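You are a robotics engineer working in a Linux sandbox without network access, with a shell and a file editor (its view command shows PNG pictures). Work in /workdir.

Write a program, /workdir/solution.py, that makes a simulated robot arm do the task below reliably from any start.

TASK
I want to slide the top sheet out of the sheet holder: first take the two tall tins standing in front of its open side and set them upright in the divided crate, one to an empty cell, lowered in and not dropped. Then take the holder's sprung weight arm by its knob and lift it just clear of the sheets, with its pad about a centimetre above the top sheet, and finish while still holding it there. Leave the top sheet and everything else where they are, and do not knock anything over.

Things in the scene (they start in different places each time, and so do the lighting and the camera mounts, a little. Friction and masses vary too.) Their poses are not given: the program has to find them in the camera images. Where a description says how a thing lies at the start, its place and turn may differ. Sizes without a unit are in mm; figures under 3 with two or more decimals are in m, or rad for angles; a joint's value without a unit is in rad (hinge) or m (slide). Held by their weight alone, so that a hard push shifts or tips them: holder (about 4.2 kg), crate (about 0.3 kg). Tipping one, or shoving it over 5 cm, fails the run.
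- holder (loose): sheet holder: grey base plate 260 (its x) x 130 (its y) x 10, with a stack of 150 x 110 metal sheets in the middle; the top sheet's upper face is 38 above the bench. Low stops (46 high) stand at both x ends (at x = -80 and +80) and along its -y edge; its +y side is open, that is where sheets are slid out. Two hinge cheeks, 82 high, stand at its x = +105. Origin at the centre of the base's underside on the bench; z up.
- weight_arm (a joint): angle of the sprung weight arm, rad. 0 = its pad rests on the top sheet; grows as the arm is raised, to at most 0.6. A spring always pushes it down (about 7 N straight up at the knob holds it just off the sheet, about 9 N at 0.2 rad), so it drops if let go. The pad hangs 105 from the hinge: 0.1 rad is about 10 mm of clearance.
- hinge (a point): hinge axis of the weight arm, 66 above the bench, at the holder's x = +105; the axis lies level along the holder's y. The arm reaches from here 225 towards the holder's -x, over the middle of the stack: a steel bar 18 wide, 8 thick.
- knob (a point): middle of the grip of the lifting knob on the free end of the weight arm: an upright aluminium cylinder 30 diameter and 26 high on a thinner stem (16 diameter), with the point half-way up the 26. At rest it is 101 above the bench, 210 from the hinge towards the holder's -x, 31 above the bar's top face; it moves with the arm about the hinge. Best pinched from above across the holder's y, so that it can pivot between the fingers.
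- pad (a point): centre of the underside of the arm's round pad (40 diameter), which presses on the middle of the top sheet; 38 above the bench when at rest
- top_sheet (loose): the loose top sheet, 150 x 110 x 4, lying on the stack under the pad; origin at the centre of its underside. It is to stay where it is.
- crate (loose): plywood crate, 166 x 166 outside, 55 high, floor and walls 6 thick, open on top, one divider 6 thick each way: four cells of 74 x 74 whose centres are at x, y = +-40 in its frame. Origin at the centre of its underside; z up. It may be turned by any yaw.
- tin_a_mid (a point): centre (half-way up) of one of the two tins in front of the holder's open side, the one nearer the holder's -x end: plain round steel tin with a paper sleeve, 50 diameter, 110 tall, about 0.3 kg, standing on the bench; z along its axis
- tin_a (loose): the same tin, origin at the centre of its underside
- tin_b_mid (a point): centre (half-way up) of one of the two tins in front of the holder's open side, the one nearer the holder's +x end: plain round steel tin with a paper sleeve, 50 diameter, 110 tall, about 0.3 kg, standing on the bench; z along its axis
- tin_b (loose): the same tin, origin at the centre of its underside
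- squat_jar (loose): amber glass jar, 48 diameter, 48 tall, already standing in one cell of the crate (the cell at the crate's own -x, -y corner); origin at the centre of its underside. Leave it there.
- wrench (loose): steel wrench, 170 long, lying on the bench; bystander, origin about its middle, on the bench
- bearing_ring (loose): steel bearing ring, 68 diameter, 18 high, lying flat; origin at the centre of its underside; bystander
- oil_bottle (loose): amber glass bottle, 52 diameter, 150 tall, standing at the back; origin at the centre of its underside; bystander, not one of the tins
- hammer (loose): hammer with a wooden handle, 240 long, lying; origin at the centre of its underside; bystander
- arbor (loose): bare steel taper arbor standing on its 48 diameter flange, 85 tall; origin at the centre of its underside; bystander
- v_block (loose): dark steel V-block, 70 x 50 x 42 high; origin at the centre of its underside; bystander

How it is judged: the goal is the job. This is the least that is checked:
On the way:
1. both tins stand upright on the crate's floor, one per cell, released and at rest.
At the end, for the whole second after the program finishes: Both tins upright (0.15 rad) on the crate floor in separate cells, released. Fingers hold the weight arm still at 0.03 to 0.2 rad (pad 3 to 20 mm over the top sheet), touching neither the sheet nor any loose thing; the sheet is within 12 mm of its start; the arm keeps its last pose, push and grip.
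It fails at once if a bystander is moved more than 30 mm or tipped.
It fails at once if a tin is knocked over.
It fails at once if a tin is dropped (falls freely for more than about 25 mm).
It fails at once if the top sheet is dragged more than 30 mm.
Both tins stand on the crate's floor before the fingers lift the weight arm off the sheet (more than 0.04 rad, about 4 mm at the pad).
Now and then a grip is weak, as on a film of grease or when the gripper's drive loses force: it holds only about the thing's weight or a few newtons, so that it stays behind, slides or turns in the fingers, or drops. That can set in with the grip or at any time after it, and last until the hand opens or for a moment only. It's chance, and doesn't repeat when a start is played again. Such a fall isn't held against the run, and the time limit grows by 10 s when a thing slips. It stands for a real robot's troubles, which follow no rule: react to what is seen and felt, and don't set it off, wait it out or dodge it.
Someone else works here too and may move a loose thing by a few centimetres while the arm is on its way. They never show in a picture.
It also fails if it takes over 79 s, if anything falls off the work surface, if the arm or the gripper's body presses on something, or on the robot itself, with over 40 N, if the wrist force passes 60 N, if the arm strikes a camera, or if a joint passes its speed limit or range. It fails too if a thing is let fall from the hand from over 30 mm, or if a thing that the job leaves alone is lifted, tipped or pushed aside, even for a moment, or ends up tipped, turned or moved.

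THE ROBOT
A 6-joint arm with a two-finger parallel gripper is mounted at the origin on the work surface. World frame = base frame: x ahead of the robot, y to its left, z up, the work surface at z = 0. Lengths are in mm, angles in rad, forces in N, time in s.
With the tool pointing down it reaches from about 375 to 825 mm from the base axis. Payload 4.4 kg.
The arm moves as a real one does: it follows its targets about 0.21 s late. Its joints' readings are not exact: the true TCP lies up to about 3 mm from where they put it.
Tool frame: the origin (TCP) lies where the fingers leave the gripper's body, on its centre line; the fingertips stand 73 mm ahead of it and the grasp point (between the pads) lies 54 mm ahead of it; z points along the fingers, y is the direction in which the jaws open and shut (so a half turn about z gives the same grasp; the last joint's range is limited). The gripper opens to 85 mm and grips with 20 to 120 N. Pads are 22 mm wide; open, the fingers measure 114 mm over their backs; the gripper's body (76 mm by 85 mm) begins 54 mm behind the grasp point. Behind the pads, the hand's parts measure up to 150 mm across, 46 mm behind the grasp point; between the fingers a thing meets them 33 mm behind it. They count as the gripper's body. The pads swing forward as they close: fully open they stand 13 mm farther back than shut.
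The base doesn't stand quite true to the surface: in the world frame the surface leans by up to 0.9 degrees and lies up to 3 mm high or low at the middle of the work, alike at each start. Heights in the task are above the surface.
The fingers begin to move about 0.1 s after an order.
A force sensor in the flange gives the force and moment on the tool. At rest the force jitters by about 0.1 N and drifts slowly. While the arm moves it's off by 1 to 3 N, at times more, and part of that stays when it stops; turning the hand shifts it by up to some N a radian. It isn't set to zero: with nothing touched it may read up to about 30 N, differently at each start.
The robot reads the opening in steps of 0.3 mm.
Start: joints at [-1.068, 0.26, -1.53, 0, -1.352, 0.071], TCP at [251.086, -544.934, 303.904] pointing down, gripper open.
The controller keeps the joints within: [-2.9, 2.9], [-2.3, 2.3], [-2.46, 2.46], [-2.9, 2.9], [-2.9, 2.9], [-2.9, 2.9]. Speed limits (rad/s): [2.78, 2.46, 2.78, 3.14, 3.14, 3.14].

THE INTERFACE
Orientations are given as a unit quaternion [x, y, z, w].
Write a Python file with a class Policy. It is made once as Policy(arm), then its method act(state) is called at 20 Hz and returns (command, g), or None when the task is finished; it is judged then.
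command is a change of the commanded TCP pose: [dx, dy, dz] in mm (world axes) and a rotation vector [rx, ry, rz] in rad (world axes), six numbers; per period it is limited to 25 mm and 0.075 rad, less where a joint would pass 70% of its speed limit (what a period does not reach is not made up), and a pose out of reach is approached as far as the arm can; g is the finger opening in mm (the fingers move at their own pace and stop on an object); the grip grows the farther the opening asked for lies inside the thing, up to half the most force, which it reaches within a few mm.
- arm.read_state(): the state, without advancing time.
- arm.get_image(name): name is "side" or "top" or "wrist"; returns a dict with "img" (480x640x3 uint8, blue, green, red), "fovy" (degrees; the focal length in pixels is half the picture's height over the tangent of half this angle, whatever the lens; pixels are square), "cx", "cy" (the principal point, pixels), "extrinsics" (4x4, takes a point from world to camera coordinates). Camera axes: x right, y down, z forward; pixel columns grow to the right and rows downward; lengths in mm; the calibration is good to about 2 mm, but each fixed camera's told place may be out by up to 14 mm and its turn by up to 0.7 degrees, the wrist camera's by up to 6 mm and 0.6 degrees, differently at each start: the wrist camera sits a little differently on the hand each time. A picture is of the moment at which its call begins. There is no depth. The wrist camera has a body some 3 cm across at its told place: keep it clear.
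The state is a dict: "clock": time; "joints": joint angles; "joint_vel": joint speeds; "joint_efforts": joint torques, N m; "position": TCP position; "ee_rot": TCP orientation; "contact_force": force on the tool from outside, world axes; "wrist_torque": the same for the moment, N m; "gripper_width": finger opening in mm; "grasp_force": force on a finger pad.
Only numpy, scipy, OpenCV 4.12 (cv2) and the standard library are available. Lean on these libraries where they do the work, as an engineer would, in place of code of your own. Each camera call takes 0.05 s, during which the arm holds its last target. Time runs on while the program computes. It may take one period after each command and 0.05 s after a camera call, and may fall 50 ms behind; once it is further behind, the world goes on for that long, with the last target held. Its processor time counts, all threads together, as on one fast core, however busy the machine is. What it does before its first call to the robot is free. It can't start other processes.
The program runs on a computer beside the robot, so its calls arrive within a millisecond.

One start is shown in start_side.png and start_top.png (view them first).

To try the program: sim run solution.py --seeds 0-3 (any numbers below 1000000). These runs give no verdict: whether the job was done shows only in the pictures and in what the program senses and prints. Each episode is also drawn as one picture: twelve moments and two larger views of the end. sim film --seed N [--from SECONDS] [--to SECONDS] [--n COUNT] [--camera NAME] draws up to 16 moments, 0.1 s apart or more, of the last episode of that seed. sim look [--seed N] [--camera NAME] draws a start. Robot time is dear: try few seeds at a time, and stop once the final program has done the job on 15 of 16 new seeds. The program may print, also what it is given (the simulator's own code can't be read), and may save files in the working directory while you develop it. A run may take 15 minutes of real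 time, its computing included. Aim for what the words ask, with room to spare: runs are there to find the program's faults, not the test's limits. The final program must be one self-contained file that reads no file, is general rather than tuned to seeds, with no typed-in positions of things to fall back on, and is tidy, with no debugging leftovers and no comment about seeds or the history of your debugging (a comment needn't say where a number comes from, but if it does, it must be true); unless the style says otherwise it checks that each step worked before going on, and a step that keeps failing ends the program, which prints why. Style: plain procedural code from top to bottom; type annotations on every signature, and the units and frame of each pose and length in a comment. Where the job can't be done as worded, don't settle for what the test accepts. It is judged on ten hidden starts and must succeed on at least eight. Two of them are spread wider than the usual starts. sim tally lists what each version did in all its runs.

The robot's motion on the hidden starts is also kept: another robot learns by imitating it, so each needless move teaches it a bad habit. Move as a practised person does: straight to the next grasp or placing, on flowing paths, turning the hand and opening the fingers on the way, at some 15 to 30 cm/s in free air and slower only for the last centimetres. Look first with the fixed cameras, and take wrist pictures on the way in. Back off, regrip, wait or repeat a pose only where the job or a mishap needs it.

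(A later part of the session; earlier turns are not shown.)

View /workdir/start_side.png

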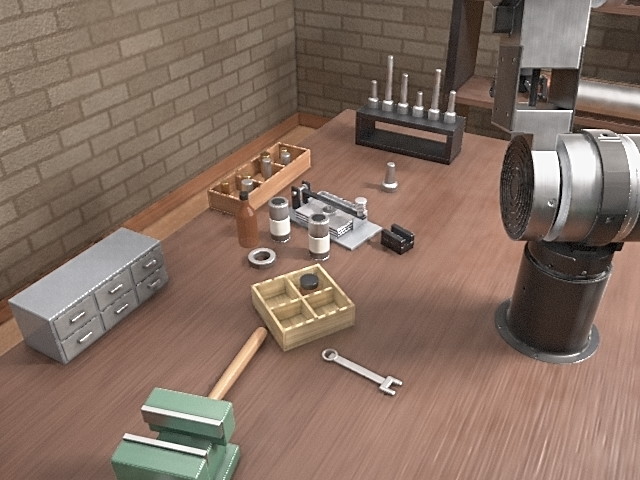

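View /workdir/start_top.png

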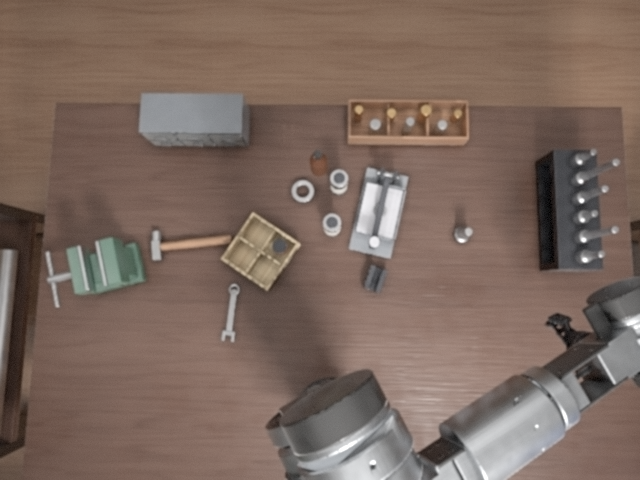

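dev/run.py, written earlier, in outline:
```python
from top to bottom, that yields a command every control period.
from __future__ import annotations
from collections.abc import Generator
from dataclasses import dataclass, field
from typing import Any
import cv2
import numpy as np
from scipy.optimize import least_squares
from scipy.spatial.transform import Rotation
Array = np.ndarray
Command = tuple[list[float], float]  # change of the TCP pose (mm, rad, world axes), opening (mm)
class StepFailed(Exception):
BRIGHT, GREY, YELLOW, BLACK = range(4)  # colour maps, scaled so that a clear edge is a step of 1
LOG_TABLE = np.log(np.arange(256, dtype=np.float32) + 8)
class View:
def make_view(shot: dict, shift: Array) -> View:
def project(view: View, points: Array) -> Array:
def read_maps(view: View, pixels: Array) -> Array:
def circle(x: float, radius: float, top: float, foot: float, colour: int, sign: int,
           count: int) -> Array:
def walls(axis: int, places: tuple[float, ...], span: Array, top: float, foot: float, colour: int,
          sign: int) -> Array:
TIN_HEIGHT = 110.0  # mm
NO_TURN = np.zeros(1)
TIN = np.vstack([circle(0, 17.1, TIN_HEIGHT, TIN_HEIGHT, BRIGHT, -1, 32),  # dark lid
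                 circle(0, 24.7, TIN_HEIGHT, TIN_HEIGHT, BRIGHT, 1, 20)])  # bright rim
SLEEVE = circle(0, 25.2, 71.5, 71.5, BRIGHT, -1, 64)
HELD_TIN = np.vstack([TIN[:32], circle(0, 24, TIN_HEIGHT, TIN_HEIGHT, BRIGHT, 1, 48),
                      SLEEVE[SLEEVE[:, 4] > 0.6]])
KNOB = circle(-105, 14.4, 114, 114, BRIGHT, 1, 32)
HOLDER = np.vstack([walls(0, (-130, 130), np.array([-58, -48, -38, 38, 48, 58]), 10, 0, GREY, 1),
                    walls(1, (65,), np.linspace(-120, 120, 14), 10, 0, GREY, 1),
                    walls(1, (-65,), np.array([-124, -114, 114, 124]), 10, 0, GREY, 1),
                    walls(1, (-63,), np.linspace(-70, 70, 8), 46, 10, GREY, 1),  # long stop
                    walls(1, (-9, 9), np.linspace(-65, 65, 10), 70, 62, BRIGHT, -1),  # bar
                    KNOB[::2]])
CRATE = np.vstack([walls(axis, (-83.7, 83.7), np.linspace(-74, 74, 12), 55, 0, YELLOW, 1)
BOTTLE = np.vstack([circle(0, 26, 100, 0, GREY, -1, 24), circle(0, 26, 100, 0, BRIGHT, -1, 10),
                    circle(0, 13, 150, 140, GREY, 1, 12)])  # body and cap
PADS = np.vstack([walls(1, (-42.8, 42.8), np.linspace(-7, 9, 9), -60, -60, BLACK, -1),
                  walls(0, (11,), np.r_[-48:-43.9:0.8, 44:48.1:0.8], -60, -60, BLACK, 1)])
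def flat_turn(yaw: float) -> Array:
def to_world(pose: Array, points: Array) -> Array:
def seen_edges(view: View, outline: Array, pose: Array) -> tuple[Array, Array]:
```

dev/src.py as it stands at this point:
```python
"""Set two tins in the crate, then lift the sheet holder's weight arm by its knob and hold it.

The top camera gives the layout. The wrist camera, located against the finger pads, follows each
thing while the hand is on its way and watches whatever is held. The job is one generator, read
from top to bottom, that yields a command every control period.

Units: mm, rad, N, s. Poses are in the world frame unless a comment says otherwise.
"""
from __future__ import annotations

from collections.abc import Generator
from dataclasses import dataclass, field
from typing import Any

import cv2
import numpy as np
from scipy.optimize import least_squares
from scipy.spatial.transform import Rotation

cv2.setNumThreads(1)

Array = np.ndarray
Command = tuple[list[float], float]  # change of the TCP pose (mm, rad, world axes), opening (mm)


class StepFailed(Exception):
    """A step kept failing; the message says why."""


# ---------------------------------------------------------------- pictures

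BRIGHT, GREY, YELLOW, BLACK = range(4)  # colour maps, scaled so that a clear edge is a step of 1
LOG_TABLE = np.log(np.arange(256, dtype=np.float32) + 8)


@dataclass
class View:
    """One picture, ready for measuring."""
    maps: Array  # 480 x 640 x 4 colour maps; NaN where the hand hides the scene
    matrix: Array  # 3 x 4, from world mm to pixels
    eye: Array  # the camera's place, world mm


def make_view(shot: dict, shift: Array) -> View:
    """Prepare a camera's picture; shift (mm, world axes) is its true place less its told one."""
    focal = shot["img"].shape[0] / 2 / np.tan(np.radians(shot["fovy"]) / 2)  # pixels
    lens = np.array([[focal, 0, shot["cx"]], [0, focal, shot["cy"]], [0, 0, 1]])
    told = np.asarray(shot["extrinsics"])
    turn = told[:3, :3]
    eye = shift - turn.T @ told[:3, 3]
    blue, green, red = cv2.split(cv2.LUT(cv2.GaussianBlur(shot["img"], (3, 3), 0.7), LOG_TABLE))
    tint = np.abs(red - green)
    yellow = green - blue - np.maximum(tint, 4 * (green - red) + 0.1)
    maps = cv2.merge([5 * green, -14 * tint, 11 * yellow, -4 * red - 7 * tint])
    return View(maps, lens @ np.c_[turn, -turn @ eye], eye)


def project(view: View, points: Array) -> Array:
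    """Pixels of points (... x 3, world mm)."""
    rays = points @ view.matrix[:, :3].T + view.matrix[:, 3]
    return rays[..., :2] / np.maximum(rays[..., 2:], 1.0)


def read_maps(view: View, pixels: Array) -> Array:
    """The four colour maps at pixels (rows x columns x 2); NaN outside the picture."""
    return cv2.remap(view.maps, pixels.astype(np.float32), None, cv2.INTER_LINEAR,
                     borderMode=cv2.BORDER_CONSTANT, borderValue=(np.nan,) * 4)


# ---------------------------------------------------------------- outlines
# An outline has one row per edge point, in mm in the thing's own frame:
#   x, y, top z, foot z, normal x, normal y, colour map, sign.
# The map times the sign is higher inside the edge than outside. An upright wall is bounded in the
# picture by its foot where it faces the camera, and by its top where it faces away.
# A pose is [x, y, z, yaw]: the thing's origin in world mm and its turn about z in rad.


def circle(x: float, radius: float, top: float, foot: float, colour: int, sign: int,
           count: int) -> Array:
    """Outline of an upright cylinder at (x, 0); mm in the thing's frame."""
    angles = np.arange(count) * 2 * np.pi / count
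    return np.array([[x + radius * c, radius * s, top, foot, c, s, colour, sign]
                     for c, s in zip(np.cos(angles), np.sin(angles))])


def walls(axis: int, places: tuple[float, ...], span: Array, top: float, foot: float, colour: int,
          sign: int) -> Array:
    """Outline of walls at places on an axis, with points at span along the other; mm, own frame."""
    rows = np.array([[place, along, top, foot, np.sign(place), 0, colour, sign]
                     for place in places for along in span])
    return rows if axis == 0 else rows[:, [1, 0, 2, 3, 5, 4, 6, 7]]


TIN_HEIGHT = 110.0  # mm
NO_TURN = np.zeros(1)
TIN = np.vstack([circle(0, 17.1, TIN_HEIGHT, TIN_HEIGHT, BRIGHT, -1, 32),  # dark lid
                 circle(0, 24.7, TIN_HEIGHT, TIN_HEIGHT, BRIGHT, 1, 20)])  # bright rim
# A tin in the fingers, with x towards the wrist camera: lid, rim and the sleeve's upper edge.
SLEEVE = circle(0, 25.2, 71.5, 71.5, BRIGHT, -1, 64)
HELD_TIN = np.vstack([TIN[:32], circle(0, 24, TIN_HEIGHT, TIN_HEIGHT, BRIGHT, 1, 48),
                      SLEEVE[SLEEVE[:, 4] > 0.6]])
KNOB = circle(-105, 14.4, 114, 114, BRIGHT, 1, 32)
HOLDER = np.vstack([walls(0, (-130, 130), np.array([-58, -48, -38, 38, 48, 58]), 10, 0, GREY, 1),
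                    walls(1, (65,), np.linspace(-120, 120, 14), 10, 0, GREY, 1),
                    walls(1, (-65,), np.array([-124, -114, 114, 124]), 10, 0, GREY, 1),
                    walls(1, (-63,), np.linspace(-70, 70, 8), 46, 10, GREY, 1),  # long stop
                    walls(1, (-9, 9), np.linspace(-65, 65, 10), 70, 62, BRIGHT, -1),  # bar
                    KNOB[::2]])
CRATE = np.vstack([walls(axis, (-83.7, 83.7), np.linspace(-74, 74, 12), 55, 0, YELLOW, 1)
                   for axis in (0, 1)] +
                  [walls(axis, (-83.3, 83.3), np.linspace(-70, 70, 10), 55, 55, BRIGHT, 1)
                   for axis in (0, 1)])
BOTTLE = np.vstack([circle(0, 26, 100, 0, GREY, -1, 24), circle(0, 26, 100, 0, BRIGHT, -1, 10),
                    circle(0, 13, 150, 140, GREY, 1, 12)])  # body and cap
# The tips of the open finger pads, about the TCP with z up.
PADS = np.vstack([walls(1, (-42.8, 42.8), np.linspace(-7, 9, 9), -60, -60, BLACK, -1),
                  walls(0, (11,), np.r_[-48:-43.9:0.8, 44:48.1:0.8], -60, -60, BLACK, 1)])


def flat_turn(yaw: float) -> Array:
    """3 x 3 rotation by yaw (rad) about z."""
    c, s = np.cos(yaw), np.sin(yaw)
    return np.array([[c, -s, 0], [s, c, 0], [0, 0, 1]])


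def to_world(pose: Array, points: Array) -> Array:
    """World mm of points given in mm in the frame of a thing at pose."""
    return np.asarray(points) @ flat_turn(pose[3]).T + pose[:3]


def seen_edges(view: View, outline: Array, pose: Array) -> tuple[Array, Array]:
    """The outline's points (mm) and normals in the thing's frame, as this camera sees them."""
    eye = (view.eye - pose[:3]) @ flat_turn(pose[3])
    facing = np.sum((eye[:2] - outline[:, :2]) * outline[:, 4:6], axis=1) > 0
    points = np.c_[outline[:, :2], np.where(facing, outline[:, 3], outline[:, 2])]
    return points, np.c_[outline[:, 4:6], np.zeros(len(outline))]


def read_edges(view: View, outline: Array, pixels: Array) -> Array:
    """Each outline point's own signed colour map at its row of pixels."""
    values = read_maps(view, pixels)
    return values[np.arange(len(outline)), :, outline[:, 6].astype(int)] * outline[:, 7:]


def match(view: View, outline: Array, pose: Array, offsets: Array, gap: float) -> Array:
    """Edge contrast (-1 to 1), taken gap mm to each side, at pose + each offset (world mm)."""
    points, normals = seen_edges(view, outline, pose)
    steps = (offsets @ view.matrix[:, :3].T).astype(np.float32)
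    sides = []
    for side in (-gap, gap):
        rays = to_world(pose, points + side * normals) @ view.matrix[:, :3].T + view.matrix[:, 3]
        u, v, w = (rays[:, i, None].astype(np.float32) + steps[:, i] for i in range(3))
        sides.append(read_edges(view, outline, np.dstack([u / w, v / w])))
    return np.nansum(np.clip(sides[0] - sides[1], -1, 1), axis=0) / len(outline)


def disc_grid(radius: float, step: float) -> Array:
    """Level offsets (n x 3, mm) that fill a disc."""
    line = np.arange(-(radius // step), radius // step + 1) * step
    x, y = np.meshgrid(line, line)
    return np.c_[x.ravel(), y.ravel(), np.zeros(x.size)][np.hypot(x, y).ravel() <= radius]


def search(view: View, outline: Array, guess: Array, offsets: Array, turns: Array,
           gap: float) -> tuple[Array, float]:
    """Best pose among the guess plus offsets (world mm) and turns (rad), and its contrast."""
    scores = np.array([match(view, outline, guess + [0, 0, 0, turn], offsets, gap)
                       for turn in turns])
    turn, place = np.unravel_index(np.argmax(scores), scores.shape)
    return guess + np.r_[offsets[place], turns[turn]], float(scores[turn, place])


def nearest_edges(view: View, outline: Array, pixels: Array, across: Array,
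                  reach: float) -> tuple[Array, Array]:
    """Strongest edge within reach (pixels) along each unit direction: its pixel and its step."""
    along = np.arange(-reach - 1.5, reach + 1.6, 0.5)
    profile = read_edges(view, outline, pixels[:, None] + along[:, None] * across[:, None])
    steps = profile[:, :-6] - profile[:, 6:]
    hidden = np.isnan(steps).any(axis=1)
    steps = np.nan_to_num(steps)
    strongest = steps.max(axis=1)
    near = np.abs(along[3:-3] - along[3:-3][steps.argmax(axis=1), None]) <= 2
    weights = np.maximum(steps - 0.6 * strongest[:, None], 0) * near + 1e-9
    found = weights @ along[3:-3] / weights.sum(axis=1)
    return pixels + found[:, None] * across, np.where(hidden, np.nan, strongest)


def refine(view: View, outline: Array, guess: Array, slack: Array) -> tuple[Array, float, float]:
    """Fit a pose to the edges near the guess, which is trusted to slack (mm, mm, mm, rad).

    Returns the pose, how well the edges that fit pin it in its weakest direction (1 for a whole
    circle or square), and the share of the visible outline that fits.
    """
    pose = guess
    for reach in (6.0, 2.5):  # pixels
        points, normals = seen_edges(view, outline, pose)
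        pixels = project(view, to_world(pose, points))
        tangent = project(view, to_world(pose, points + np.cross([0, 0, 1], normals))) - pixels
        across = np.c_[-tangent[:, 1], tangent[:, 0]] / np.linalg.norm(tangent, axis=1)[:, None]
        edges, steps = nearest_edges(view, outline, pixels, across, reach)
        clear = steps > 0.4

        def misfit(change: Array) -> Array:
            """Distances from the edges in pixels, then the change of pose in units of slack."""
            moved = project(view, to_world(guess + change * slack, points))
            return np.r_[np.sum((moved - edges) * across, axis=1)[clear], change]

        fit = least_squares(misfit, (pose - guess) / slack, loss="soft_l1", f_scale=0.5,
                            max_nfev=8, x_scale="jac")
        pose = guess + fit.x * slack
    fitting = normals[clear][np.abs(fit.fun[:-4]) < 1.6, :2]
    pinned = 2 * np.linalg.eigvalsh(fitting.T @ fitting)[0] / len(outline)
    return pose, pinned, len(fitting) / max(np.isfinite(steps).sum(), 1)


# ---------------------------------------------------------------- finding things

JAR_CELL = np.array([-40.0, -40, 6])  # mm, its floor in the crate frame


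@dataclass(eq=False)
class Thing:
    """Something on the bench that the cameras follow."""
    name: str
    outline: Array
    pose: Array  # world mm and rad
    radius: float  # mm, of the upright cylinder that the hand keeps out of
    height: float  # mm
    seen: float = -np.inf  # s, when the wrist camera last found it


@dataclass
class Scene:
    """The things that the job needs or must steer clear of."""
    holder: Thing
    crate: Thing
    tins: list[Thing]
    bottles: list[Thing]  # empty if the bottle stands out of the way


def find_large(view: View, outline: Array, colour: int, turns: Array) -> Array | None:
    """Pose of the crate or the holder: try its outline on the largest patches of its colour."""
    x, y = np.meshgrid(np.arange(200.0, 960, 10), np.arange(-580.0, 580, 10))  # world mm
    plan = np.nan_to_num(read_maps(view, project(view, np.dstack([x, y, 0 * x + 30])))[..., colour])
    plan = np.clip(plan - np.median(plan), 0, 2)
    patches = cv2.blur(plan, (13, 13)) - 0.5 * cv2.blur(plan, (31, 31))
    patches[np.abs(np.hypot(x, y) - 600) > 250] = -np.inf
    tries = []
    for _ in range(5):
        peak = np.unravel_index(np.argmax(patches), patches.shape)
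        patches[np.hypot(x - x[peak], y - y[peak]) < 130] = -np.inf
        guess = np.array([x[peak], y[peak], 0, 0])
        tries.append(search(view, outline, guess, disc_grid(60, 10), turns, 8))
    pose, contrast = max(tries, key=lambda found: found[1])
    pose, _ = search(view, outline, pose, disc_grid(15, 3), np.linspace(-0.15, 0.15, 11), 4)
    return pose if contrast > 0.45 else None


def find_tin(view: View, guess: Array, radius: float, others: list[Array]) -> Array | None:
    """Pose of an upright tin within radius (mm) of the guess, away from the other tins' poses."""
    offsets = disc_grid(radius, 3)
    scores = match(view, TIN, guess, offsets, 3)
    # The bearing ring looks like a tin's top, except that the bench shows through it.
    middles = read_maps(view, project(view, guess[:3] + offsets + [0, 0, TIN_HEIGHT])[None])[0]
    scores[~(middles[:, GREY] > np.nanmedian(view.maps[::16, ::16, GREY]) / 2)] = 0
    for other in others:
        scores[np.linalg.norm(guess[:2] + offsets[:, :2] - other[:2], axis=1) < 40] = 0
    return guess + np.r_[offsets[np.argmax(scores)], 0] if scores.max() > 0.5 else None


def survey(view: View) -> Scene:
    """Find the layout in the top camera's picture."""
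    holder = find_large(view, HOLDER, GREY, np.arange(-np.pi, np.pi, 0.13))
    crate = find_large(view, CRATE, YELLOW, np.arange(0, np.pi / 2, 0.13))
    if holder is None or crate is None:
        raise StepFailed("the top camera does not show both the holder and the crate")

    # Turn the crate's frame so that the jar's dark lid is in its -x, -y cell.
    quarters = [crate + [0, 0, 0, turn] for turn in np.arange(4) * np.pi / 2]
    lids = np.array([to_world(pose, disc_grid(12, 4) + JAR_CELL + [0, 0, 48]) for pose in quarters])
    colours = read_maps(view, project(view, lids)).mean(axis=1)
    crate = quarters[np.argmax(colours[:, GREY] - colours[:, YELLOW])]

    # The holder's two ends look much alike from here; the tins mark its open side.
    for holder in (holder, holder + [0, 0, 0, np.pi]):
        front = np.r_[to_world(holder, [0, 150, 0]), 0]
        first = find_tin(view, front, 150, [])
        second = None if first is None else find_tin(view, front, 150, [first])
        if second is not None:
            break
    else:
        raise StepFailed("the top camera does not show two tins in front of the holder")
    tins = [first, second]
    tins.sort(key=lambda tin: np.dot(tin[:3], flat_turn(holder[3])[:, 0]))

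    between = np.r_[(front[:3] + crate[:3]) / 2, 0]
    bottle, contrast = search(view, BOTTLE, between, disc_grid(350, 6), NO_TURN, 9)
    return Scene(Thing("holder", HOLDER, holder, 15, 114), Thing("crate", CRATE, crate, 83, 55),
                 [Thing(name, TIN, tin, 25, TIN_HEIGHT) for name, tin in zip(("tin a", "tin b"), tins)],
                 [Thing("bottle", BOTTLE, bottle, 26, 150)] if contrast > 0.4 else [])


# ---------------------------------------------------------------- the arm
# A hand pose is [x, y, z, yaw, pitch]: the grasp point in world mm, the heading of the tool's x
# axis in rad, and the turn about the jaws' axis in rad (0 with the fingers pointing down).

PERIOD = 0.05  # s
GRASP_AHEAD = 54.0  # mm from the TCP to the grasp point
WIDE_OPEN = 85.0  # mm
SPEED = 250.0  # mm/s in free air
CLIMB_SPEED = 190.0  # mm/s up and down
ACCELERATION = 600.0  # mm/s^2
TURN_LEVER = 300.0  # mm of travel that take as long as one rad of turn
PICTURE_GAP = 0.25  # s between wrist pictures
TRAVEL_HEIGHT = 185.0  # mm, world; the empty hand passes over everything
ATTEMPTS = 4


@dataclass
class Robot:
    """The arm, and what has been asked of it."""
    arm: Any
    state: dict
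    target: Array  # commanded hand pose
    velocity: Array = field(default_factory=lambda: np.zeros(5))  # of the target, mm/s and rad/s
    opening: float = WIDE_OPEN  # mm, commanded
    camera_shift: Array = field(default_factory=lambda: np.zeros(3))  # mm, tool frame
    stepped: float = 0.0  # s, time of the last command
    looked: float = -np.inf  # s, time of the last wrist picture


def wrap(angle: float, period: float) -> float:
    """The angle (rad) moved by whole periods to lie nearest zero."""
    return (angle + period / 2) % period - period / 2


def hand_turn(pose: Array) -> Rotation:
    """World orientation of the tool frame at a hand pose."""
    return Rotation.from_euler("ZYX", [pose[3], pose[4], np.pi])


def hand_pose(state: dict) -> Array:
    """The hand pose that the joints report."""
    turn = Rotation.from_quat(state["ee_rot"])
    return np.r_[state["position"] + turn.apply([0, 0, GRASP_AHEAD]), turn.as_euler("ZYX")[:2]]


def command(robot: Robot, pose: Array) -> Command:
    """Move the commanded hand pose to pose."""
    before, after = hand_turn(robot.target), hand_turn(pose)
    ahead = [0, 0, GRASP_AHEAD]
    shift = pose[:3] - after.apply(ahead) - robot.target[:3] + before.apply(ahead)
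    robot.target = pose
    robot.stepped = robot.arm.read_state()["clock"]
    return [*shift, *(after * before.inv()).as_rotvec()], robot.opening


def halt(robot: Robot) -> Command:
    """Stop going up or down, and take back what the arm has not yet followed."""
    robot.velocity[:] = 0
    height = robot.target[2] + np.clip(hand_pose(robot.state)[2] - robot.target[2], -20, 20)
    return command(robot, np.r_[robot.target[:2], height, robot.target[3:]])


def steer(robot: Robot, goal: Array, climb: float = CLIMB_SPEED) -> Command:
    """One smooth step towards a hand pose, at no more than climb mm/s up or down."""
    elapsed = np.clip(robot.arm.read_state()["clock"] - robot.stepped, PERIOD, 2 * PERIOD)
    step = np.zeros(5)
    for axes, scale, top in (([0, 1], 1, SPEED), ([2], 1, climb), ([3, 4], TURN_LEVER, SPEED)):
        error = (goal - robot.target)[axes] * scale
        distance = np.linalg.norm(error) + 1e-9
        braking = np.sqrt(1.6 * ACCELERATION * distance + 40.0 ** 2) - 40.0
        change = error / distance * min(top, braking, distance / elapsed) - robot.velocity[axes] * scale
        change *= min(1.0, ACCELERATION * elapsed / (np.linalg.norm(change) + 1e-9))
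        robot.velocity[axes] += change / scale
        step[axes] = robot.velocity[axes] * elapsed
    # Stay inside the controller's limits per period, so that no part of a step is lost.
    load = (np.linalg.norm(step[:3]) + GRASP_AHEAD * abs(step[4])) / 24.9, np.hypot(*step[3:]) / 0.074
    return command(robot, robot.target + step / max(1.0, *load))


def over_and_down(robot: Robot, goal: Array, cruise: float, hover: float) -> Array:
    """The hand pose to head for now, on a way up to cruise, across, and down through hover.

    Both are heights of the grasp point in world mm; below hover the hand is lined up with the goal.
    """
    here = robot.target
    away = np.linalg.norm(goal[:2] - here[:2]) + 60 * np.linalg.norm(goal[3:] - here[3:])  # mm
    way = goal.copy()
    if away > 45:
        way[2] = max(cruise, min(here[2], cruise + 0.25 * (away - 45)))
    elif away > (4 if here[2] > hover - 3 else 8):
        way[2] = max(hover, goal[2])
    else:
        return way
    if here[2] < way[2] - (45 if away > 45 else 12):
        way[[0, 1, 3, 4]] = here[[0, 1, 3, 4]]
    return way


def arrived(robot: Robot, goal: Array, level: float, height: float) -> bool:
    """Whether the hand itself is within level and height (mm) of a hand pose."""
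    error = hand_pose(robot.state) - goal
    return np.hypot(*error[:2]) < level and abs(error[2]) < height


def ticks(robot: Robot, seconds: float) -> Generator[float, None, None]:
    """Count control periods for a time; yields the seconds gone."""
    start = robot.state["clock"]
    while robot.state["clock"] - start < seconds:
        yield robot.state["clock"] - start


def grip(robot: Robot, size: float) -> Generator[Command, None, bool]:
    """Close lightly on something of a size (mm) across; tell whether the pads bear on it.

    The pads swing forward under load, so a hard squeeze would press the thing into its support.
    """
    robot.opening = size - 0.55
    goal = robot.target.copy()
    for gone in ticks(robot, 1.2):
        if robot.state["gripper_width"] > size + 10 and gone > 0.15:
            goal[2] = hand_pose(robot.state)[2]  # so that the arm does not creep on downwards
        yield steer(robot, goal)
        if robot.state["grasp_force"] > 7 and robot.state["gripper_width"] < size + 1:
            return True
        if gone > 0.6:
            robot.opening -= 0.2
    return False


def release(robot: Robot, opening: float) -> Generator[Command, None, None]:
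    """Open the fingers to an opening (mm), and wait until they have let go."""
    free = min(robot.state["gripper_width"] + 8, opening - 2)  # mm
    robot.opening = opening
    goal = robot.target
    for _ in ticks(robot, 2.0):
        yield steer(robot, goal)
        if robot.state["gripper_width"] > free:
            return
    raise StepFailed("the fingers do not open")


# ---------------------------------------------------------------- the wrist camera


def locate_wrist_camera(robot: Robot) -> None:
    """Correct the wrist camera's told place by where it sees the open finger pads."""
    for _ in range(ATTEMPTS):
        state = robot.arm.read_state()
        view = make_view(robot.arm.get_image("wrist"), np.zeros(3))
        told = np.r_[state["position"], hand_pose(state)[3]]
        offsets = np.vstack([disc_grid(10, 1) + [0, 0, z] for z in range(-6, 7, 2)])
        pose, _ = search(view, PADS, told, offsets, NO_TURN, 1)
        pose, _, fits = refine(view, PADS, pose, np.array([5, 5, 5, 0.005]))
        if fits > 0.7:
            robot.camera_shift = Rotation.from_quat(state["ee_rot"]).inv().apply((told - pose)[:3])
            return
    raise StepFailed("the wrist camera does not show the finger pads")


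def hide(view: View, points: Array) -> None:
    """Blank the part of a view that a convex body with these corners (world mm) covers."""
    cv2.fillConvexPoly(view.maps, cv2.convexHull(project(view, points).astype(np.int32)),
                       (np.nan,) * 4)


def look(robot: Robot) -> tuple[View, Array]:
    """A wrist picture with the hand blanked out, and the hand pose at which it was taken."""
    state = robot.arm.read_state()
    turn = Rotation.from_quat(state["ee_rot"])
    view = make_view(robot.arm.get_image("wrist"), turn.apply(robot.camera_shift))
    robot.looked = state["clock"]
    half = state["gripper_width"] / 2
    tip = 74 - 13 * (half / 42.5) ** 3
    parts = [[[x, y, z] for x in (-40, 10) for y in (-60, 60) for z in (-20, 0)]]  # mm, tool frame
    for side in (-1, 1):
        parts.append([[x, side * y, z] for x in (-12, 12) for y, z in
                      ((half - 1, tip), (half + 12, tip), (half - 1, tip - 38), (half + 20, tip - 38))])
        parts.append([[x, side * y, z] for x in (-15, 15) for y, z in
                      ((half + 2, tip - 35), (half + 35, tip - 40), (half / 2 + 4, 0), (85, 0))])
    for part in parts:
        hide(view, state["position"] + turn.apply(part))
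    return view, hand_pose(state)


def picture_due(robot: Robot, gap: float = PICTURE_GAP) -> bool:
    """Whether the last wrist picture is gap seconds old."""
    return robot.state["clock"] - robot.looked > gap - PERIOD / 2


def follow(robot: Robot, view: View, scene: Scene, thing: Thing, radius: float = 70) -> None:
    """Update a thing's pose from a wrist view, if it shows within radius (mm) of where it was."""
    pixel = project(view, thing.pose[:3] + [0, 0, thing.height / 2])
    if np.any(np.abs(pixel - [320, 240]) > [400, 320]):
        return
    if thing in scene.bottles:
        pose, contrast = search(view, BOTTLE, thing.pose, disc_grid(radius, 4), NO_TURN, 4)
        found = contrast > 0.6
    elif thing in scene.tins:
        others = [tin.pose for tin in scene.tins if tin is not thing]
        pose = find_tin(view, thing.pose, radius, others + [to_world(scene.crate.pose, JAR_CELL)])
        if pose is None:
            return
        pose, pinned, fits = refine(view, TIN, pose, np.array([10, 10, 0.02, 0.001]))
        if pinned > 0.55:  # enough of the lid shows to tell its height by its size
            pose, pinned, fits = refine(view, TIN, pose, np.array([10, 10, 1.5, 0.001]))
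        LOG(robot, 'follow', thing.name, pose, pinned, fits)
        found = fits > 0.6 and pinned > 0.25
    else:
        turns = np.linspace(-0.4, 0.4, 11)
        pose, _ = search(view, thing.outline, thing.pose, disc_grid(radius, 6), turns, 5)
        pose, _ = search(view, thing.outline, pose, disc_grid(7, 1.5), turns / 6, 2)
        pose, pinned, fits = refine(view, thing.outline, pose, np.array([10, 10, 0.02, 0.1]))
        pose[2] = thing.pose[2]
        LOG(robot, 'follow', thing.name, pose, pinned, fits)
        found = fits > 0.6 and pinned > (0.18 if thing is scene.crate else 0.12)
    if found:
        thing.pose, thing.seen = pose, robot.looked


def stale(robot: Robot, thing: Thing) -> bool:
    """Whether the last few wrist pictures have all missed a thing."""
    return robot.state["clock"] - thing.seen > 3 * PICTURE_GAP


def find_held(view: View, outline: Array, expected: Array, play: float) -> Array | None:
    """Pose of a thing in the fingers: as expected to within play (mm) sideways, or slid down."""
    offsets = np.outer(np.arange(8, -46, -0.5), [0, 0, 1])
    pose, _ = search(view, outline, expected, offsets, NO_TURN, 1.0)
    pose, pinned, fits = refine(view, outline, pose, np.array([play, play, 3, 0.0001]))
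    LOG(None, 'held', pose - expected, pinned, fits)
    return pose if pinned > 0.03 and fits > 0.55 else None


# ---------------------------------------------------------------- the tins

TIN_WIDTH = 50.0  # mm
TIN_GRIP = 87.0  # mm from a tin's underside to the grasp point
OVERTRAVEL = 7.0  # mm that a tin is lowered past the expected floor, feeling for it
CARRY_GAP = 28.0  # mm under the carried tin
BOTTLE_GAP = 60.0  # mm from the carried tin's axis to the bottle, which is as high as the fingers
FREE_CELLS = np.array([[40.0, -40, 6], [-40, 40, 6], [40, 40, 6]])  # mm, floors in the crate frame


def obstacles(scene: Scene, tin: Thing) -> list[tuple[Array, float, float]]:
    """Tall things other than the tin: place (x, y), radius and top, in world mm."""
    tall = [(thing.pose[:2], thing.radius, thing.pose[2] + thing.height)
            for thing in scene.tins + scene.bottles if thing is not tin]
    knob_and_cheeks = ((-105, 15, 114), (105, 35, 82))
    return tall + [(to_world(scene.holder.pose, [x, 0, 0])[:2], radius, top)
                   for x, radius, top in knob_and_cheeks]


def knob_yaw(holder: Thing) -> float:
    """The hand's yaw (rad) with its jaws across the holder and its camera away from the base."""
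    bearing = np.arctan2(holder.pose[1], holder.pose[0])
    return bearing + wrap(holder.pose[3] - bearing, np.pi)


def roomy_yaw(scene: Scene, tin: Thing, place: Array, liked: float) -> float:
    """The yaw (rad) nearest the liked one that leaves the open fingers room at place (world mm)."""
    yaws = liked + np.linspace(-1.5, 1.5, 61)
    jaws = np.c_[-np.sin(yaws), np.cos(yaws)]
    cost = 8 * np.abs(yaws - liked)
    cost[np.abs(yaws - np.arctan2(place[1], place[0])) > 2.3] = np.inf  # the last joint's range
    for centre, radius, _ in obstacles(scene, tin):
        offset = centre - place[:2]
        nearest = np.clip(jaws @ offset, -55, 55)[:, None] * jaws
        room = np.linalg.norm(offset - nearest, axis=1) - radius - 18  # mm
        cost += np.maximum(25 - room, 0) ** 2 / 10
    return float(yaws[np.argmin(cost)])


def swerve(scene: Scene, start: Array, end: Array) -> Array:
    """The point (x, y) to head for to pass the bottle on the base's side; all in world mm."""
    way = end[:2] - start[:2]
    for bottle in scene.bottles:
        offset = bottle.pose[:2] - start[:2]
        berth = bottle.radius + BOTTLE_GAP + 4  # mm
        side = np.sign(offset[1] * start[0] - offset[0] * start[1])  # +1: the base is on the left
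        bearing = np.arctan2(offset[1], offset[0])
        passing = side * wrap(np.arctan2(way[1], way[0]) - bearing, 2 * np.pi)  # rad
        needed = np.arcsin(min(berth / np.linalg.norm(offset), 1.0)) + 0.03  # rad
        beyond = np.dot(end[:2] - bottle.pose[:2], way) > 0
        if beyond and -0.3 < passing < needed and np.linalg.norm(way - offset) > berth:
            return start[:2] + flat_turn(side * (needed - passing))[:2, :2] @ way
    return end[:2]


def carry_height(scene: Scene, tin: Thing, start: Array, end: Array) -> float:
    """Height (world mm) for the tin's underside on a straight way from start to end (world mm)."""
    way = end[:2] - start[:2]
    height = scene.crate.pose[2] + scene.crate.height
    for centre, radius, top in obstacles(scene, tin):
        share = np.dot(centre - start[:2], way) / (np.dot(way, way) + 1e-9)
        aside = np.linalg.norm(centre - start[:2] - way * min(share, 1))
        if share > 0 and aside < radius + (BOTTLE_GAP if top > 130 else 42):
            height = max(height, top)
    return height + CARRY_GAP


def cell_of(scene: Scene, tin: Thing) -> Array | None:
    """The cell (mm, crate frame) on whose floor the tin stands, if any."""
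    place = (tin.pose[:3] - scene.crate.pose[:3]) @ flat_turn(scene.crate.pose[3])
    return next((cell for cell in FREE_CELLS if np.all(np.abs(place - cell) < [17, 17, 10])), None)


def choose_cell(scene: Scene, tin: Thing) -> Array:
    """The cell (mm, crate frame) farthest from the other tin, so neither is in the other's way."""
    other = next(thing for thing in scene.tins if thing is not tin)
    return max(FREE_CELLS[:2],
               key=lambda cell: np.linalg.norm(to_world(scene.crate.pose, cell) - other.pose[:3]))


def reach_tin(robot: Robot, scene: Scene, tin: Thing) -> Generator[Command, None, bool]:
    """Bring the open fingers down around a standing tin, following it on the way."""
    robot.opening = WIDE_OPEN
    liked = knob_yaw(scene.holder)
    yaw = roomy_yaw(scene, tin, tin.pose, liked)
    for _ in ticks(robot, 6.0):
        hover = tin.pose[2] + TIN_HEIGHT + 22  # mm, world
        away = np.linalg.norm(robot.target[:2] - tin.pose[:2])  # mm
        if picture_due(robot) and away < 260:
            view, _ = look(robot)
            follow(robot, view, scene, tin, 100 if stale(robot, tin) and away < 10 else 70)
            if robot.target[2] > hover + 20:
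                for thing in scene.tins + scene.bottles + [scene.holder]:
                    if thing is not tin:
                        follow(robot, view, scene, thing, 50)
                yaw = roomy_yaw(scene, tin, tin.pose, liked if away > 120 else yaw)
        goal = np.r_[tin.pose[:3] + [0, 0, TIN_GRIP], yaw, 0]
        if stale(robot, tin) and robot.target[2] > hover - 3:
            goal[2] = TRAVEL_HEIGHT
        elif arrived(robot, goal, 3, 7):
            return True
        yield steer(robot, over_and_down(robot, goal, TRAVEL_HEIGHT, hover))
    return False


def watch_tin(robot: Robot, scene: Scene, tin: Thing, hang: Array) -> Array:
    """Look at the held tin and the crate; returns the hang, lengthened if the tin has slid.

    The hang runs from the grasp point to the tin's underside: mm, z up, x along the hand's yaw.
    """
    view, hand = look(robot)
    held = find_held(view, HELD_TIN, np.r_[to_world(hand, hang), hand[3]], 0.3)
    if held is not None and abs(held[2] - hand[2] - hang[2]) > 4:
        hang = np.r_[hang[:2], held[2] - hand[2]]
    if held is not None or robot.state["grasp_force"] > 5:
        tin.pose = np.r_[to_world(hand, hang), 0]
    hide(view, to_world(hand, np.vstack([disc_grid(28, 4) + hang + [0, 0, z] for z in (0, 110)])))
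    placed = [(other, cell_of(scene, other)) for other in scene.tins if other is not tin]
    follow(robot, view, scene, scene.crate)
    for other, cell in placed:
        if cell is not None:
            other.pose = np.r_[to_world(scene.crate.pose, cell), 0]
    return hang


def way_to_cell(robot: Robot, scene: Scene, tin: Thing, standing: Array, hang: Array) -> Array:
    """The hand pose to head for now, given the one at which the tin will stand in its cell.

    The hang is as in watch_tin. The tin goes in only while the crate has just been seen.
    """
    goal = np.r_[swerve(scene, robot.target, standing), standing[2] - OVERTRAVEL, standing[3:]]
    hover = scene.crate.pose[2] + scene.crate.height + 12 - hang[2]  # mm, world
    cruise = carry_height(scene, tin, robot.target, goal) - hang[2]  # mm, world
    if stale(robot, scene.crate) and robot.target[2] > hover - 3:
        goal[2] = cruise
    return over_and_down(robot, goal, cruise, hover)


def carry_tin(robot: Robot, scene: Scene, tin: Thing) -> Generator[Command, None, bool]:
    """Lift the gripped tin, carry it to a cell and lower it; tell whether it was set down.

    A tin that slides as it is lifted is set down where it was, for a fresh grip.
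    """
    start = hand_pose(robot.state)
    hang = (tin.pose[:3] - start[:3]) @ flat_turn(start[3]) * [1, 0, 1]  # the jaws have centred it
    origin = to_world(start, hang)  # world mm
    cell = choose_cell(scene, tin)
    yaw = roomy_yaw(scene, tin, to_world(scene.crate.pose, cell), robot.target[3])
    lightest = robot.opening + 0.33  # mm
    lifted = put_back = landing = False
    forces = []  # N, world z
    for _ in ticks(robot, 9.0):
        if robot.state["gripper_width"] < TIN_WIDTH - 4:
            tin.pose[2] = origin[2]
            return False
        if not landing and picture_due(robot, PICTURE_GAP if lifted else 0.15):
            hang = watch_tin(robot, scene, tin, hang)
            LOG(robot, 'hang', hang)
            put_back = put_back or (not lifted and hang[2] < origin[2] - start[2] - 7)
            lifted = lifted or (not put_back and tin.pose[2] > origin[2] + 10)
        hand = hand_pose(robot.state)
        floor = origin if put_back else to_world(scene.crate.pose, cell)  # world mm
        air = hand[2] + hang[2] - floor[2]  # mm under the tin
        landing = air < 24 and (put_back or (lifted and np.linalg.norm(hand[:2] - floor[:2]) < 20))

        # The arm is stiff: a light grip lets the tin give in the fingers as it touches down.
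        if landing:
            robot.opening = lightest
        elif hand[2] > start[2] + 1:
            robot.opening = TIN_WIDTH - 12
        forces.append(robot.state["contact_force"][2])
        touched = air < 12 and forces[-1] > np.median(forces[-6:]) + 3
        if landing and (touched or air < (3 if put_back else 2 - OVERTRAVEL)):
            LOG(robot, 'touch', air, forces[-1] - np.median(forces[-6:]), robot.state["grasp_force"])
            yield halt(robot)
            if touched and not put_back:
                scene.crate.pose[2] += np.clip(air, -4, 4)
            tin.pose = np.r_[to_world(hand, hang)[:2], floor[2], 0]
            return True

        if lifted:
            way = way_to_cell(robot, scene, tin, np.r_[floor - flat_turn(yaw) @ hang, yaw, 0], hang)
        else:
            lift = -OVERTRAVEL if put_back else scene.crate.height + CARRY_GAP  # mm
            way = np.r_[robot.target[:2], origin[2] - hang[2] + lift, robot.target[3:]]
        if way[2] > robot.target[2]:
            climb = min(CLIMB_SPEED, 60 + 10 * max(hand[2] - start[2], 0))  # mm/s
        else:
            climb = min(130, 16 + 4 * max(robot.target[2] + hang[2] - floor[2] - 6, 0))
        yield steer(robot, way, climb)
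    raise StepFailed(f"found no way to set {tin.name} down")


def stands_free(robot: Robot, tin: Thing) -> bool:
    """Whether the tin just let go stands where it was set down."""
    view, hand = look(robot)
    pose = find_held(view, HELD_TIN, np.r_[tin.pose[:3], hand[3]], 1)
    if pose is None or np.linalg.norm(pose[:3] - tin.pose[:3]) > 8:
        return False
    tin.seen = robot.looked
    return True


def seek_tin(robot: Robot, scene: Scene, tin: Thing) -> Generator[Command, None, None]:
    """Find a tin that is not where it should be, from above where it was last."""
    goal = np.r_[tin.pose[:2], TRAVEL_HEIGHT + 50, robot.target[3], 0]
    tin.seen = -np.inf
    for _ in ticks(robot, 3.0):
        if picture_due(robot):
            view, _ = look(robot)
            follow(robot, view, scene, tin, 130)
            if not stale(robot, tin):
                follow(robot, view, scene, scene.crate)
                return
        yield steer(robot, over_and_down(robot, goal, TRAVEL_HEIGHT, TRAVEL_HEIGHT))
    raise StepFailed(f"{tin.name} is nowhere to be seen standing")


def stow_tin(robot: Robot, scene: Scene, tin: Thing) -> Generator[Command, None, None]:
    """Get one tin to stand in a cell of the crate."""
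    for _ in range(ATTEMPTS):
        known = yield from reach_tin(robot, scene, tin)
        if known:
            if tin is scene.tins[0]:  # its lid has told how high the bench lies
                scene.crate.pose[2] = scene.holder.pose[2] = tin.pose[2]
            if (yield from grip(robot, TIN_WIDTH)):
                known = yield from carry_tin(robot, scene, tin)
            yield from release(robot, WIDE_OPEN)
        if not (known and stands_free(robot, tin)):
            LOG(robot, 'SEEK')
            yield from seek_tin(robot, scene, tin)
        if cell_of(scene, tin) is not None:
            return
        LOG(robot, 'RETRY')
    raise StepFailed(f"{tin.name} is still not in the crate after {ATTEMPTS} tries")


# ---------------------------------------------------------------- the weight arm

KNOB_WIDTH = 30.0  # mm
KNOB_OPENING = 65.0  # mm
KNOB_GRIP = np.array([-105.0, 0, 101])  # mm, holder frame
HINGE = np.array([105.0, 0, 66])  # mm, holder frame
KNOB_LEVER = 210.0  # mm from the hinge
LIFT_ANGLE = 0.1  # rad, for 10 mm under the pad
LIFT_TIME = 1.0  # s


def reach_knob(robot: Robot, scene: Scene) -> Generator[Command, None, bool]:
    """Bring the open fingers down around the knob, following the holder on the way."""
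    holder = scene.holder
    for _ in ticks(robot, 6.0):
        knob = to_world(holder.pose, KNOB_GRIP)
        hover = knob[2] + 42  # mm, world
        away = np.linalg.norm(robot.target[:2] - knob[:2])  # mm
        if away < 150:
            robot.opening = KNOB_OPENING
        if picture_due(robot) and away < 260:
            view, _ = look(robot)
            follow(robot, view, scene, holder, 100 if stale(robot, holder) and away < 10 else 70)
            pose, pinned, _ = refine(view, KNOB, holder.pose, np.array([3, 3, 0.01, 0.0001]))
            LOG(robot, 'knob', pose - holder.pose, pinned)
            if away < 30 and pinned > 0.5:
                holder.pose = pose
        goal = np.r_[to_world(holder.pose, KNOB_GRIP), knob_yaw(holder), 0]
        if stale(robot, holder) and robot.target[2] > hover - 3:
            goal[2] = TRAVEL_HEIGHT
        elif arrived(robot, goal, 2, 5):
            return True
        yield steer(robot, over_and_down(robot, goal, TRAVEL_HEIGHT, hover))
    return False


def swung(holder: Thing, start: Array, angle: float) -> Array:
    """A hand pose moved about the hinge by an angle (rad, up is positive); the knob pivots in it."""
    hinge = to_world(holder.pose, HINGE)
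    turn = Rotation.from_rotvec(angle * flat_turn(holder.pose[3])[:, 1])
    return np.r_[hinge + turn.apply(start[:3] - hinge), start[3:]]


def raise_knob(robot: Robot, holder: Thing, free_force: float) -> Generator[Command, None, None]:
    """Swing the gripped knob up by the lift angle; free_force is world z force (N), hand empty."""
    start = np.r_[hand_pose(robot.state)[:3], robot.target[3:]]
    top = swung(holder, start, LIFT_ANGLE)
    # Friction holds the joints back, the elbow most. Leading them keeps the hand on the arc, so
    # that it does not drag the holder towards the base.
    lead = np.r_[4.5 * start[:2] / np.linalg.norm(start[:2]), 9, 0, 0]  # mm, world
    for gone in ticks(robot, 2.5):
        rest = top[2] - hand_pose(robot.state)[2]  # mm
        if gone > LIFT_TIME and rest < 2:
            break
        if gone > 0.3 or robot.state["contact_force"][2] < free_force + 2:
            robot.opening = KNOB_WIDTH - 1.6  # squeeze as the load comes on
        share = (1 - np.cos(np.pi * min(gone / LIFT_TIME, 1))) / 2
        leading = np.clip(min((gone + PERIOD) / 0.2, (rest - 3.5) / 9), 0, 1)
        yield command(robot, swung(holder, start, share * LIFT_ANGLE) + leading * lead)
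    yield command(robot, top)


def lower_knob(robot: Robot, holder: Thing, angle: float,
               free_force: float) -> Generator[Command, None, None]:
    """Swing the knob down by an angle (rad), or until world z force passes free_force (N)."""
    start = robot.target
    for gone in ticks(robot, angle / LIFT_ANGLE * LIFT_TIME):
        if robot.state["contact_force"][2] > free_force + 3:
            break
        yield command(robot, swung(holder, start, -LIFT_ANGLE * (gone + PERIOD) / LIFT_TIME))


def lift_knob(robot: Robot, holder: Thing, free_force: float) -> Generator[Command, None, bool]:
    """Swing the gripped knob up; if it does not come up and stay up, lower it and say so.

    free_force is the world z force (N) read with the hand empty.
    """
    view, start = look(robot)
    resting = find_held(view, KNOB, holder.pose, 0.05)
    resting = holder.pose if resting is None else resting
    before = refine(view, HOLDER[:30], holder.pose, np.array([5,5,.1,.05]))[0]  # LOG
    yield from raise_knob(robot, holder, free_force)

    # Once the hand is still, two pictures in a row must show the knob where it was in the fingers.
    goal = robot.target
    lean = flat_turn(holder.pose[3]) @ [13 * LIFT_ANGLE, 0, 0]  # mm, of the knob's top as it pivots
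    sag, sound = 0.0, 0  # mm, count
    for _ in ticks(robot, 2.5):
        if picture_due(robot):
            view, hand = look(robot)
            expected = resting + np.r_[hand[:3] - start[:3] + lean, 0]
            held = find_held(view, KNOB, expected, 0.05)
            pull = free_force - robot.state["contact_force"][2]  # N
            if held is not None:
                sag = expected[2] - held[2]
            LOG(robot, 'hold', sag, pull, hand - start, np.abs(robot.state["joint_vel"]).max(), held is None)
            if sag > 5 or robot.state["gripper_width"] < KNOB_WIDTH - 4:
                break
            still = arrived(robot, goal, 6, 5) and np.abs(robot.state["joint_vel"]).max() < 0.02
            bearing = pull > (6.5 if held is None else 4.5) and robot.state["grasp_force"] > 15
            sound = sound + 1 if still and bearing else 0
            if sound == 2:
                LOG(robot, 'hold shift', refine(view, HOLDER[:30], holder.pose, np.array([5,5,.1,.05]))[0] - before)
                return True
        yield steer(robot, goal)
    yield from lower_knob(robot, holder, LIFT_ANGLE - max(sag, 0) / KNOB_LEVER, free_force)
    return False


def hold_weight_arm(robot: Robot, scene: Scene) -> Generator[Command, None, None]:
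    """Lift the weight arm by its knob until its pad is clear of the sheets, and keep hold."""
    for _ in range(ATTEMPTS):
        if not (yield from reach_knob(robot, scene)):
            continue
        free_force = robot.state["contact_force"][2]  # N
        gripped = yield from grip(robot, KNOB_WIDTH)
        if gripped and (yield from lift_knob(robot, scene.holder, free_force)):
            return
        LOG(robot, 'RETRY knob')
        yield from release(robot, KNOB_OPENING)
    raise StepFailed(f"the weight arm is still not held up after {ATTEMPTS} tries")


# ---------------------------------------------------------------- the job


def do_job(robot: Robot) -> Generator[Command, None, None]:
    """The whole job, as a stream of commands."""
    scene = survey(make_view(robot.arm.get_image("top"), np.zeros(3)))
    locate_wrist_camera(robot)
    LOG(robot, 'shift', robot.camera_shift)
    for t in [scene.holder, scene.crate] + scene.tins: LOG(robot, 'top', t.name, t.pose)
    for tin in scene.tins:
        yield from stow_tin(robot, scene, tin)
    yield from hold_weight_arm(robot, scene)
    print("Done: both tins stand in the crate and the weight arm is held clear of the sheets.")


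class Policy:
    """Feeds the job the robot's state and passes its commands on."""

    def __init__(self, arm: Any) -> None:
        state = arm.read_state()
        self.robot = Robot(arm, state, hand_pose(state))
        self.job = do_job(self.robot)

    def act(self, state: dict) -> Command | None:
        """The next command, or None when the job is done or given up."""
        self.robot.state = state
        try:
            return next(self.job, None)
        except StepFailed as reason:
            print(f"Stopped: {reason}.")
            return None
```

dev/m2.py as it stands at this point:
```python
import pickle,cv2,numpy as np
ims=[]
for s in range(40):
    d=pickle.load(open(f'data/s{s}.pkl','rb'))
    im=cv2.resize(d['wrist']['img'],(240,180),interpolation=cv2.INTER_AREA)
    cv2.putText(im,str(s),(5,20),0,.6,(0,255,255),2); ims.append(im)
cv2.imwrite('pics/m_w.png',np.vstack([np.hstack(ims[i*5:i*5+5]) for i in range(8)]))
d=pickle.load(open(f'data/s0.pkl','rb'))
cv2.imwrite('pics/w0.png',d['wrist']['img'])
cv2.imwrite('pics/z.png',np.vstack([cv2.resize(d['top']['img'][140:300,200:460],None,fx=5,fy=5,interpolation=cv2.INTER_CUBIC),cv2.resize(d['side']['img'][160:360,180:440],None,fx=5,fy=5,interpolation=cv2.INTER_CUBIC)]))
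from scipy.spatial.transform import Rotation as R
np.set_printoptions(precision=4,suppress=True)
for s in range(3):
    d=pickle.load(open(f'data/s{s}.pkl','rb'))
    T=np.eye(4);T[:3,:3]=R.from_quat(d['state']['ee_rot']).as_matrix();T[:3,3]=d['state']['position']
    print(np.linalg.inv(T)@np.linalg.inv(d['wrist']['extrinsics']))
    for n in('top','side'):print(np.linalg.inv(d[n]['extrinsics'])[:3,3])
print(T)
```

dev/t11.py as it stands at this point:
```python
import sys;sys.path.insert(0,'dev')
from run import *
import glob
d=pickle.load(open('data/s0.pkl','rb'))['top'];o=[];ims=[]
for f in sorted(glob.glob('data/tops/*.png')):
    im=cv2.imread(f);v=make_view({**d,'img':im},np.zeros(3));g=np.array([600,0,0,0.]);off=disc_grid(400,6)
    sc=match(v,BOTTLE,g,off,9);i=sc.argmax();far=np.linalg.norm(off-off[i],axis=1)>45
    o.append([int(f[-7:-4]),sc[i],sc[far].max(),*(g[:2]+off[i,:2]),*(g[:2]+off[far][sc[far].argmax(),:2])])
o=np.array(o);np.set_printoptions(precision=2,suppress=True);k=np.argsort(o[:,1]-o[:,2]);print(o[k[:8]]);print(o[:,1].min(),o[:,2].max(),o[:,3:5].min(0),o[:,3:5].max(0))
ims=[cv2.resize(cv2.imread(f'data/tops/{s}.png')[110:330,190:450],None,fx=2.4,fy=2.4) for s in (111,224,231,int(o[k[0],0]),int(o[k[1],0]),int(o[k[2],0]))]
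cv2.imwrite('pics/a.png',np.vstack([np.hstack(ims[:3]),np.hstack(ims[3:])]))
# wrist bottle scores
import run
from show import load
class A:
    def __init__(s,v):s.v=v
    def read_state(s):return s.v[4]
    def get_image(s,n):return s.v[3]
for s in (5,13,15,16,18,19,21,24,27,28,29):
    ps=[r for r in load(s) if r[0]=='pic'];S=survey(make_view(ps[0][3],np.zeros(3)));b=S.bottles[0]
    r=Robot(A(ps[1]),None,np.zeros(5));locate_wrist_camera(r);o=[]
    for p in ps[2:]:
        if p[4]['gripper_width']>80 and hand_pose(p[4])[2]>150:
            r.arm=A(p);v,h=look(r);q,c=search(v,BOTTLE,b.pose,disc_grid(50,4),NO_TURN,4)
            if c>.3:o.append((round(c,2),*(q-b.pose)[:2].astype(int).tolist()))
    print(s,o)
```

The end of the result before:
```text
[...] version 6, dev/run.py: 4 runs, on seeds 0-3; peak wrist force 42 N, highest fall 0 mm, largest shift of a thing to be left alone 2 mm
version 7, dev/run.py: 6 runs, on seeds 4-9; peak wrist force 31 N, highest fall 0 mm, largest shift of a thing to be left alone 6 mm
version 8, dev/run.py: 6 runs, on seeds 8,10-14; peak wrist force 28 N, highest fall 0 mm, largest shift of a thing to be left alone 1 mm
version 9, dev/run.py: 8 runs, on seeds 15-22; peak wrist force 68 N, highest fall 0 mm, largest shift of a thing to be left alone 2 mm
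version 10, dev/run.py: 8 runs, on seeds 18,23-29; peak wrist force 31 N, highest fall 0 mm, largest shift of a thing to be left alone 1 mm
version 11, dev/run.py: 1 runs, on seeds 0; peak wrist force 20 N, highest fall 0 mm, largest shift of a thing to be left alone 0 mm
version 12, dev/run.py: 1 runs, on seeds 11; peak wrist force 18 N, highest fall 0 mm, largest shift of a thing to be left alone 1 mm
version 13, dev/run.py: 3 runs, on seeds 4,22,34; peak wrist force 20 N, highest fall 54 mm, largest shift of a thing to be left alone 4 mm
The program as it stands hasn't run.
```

```bash
cd /workdir && sed -n 899,960p dev/src.py; cp dev/src.py dev/src_ctx1.py; du -sh data; df -h . | tail -1
```

View /workdir/start_top.png

```text
def do_job(robot: Robot) -> Generator[Command, None, None]:
    """The whole job, as a stream of commands."""
    scene = survey(make_view(robot.arm.get_image("top"), np.zeros(3)))
    locate_wrist_camera(robot)
    LOG(robot, 'shift', robot.camera_shift)
    for t in [scene.holder, scene.crate] + scene.tins: LOG(robot, 'top', t.name, t.pose)
    for tin in scene.tins:
        yield from stow_tin(robot, scene, tin)
    yield from hold_weight_arm(robot, scene)
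    print("Done: both tins stand in the crate and the weight arm is held clear of the sheets.")


class Policy:
    """Feeds the job the robot's state and passes its commands on."""

    def __init__(self, arm: Any) -> None:
        state = arm.read_state()
        self.robot = Robot(arm, state, hand_pose(state))
        self.job = do_job(self.robot)

    def act(self, state: dict) -> Command | None:
        """The next command, or None when the job is done or given up."""
        self.robot.state = state
        try:
            return next(self.job, None)
        except StepFailed as reason:
            print(f"Stopped: {reason}.")
            return None
1.9G	data
/dev/vda        252G  4.4G   77G   6% /
```

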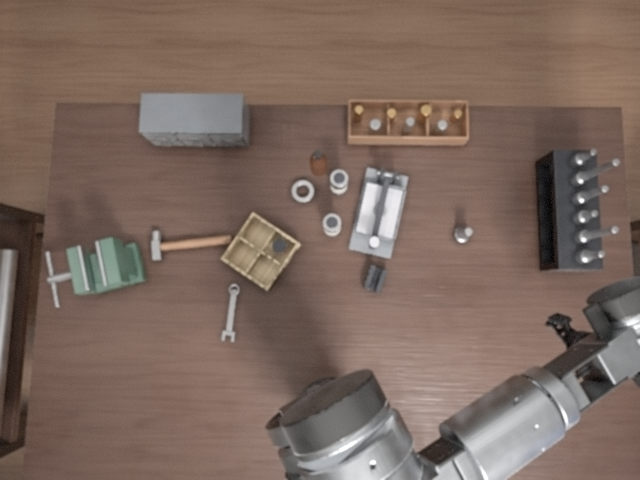

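```bash
cd /workdir && python3 - <<'E'
s=open('dev/src.py').read()
def R(a,b,n=1):
    global s
    assert s.count(a)==n,(a,s.count(a))
    s=s.replace(a,b)
R('''    between = np.r_[(front[:3] + crate[:3]) / 2, 0]
    bottle, contrast = search(view, BOTTLE, between, disc_grid(350, 6), NO_TURN, 9)
    return Scene(Thing("holder", HOLDER, holder, 15, 114), Thing("crate", CRATE, crate, 83, 55),
                 [Thing(name, TIN, tin, 25, TIN_HEIGHT) for name, tin in zip(("tin a", "tin b"), tins)],
''','''    between = np.r_[(front[:3] + crate[:3]) / 2, 0]
    offsets = disc_grid(350, 6)
    offsets = offsets[np.linalg.norm(between[:3] + offsets, axis=1) < REACH]
    bottle, contrast = search(view, BOTTLE, between, offsets, NO_TURN, 9)
    return Scene(Thing("holder", HOLDER, holder, 15, 114), Thing("crate", CRATE, crate, 83, 55),
                 [Thing(f"tin {name}", TIN, tin, 25, TIN_HEIGHT) for name, tin in zip("ab", tins)],
''')
R('''JAR_CELL = np.array([-40.0, -40, 6])  # mm, its floor in the crate frame
''','''JAR_CELL = np.array([-40.0, -40, 6])  # mm, its floor in the crate frame
REACH = 825.0  # mm from the base axis
''')
R("found = contrast > 0.6","found = contrast > 0.5")
open('dev/src.py','w').write(s)
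E
cat dev/src.py dev/wrap.py > dev/run.py
cat > dev/t12.py <<'E'
import sys;sys.path.insert(0,'dev')
from run import *
import glob
d=pickle.load(open('data/s0.pkl','rb'))['top']
B2=np.vstack([BOTTLE[:24],BOTTLE[34:]])
for B in (BOTTLE,B2):
  o=[]
  for f in sorted(glob.glob('data/tops/*.png')):
    im=cv2.imread(f);v=make_view({**d,'img':im},np.zeros(3));g=np.array([600,0,0,0.]);off=disc_grid(400,6)
    off=off[np.linalg.norm(g[:3]+off,axis=1)<860]
    sc=match(v,B,g,off,9);i=sc.argmax();far=np.linalg.norm(off-off[i],axis=1)>45
    o.append([int(f[-7:-4]),sc[i],sc[far].max(),*(g[:2]+off[i,:2]),*(g[:2]+off[far][sc[far].argmax(),:2])])
  o=np.array(o);k=np.argsort(o[:,1]-o[:,2]);print(o[k[:6]]);print(o[:,1].min(),np.sort(np.hypot(o[:,3],o[:,4]))[-12:])
E
python3 dev/t12.py
```

```text
[[ 268.      0.48    0.47  540.    204.    732.    -42.  ]
 [ 115.      0.49    0.48  774.    -96.    462.     48.  ]
 [ 111.      0.56    0.54  852.    -60.    756.     12.  ]
 [ 112.      0.47    0.44  732.     54.    474.   -108.  ]
 [ 233.      0.53    0.5   564.   -372.    624.    216.  ]
 [ 226.      0.51    0.48  744.    -36.    822.   -216.  ]]
0.4739027437956437 [774.   774.09 774.58 775.14 779.93 780.02 780.21 780.37 786.21 792.82 828.3  854.11]
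[[ 111.      0.61    0.61  852.    -60.    750.     18.  ]
 [ 233.      0.52    0.51  720.    -72.    564.   -372.  ]
 [ 143.      0.56    0.55  678.    -54.    282.    240.  ]
 [ 257.      0.58    0.52  708.     30.    834.   -198.  ]
 [ 235.      0.58    0.51  744.   -108.    852.    -96.  ]
 [ 164.      0.59    0.49  720.    138.    402.    222.  ]]
0.516267908944024 [768.59 771.95 774.   774.09 774.58 775.14 780.09 780.21 780.37 786.21 792.82 854.11]
```

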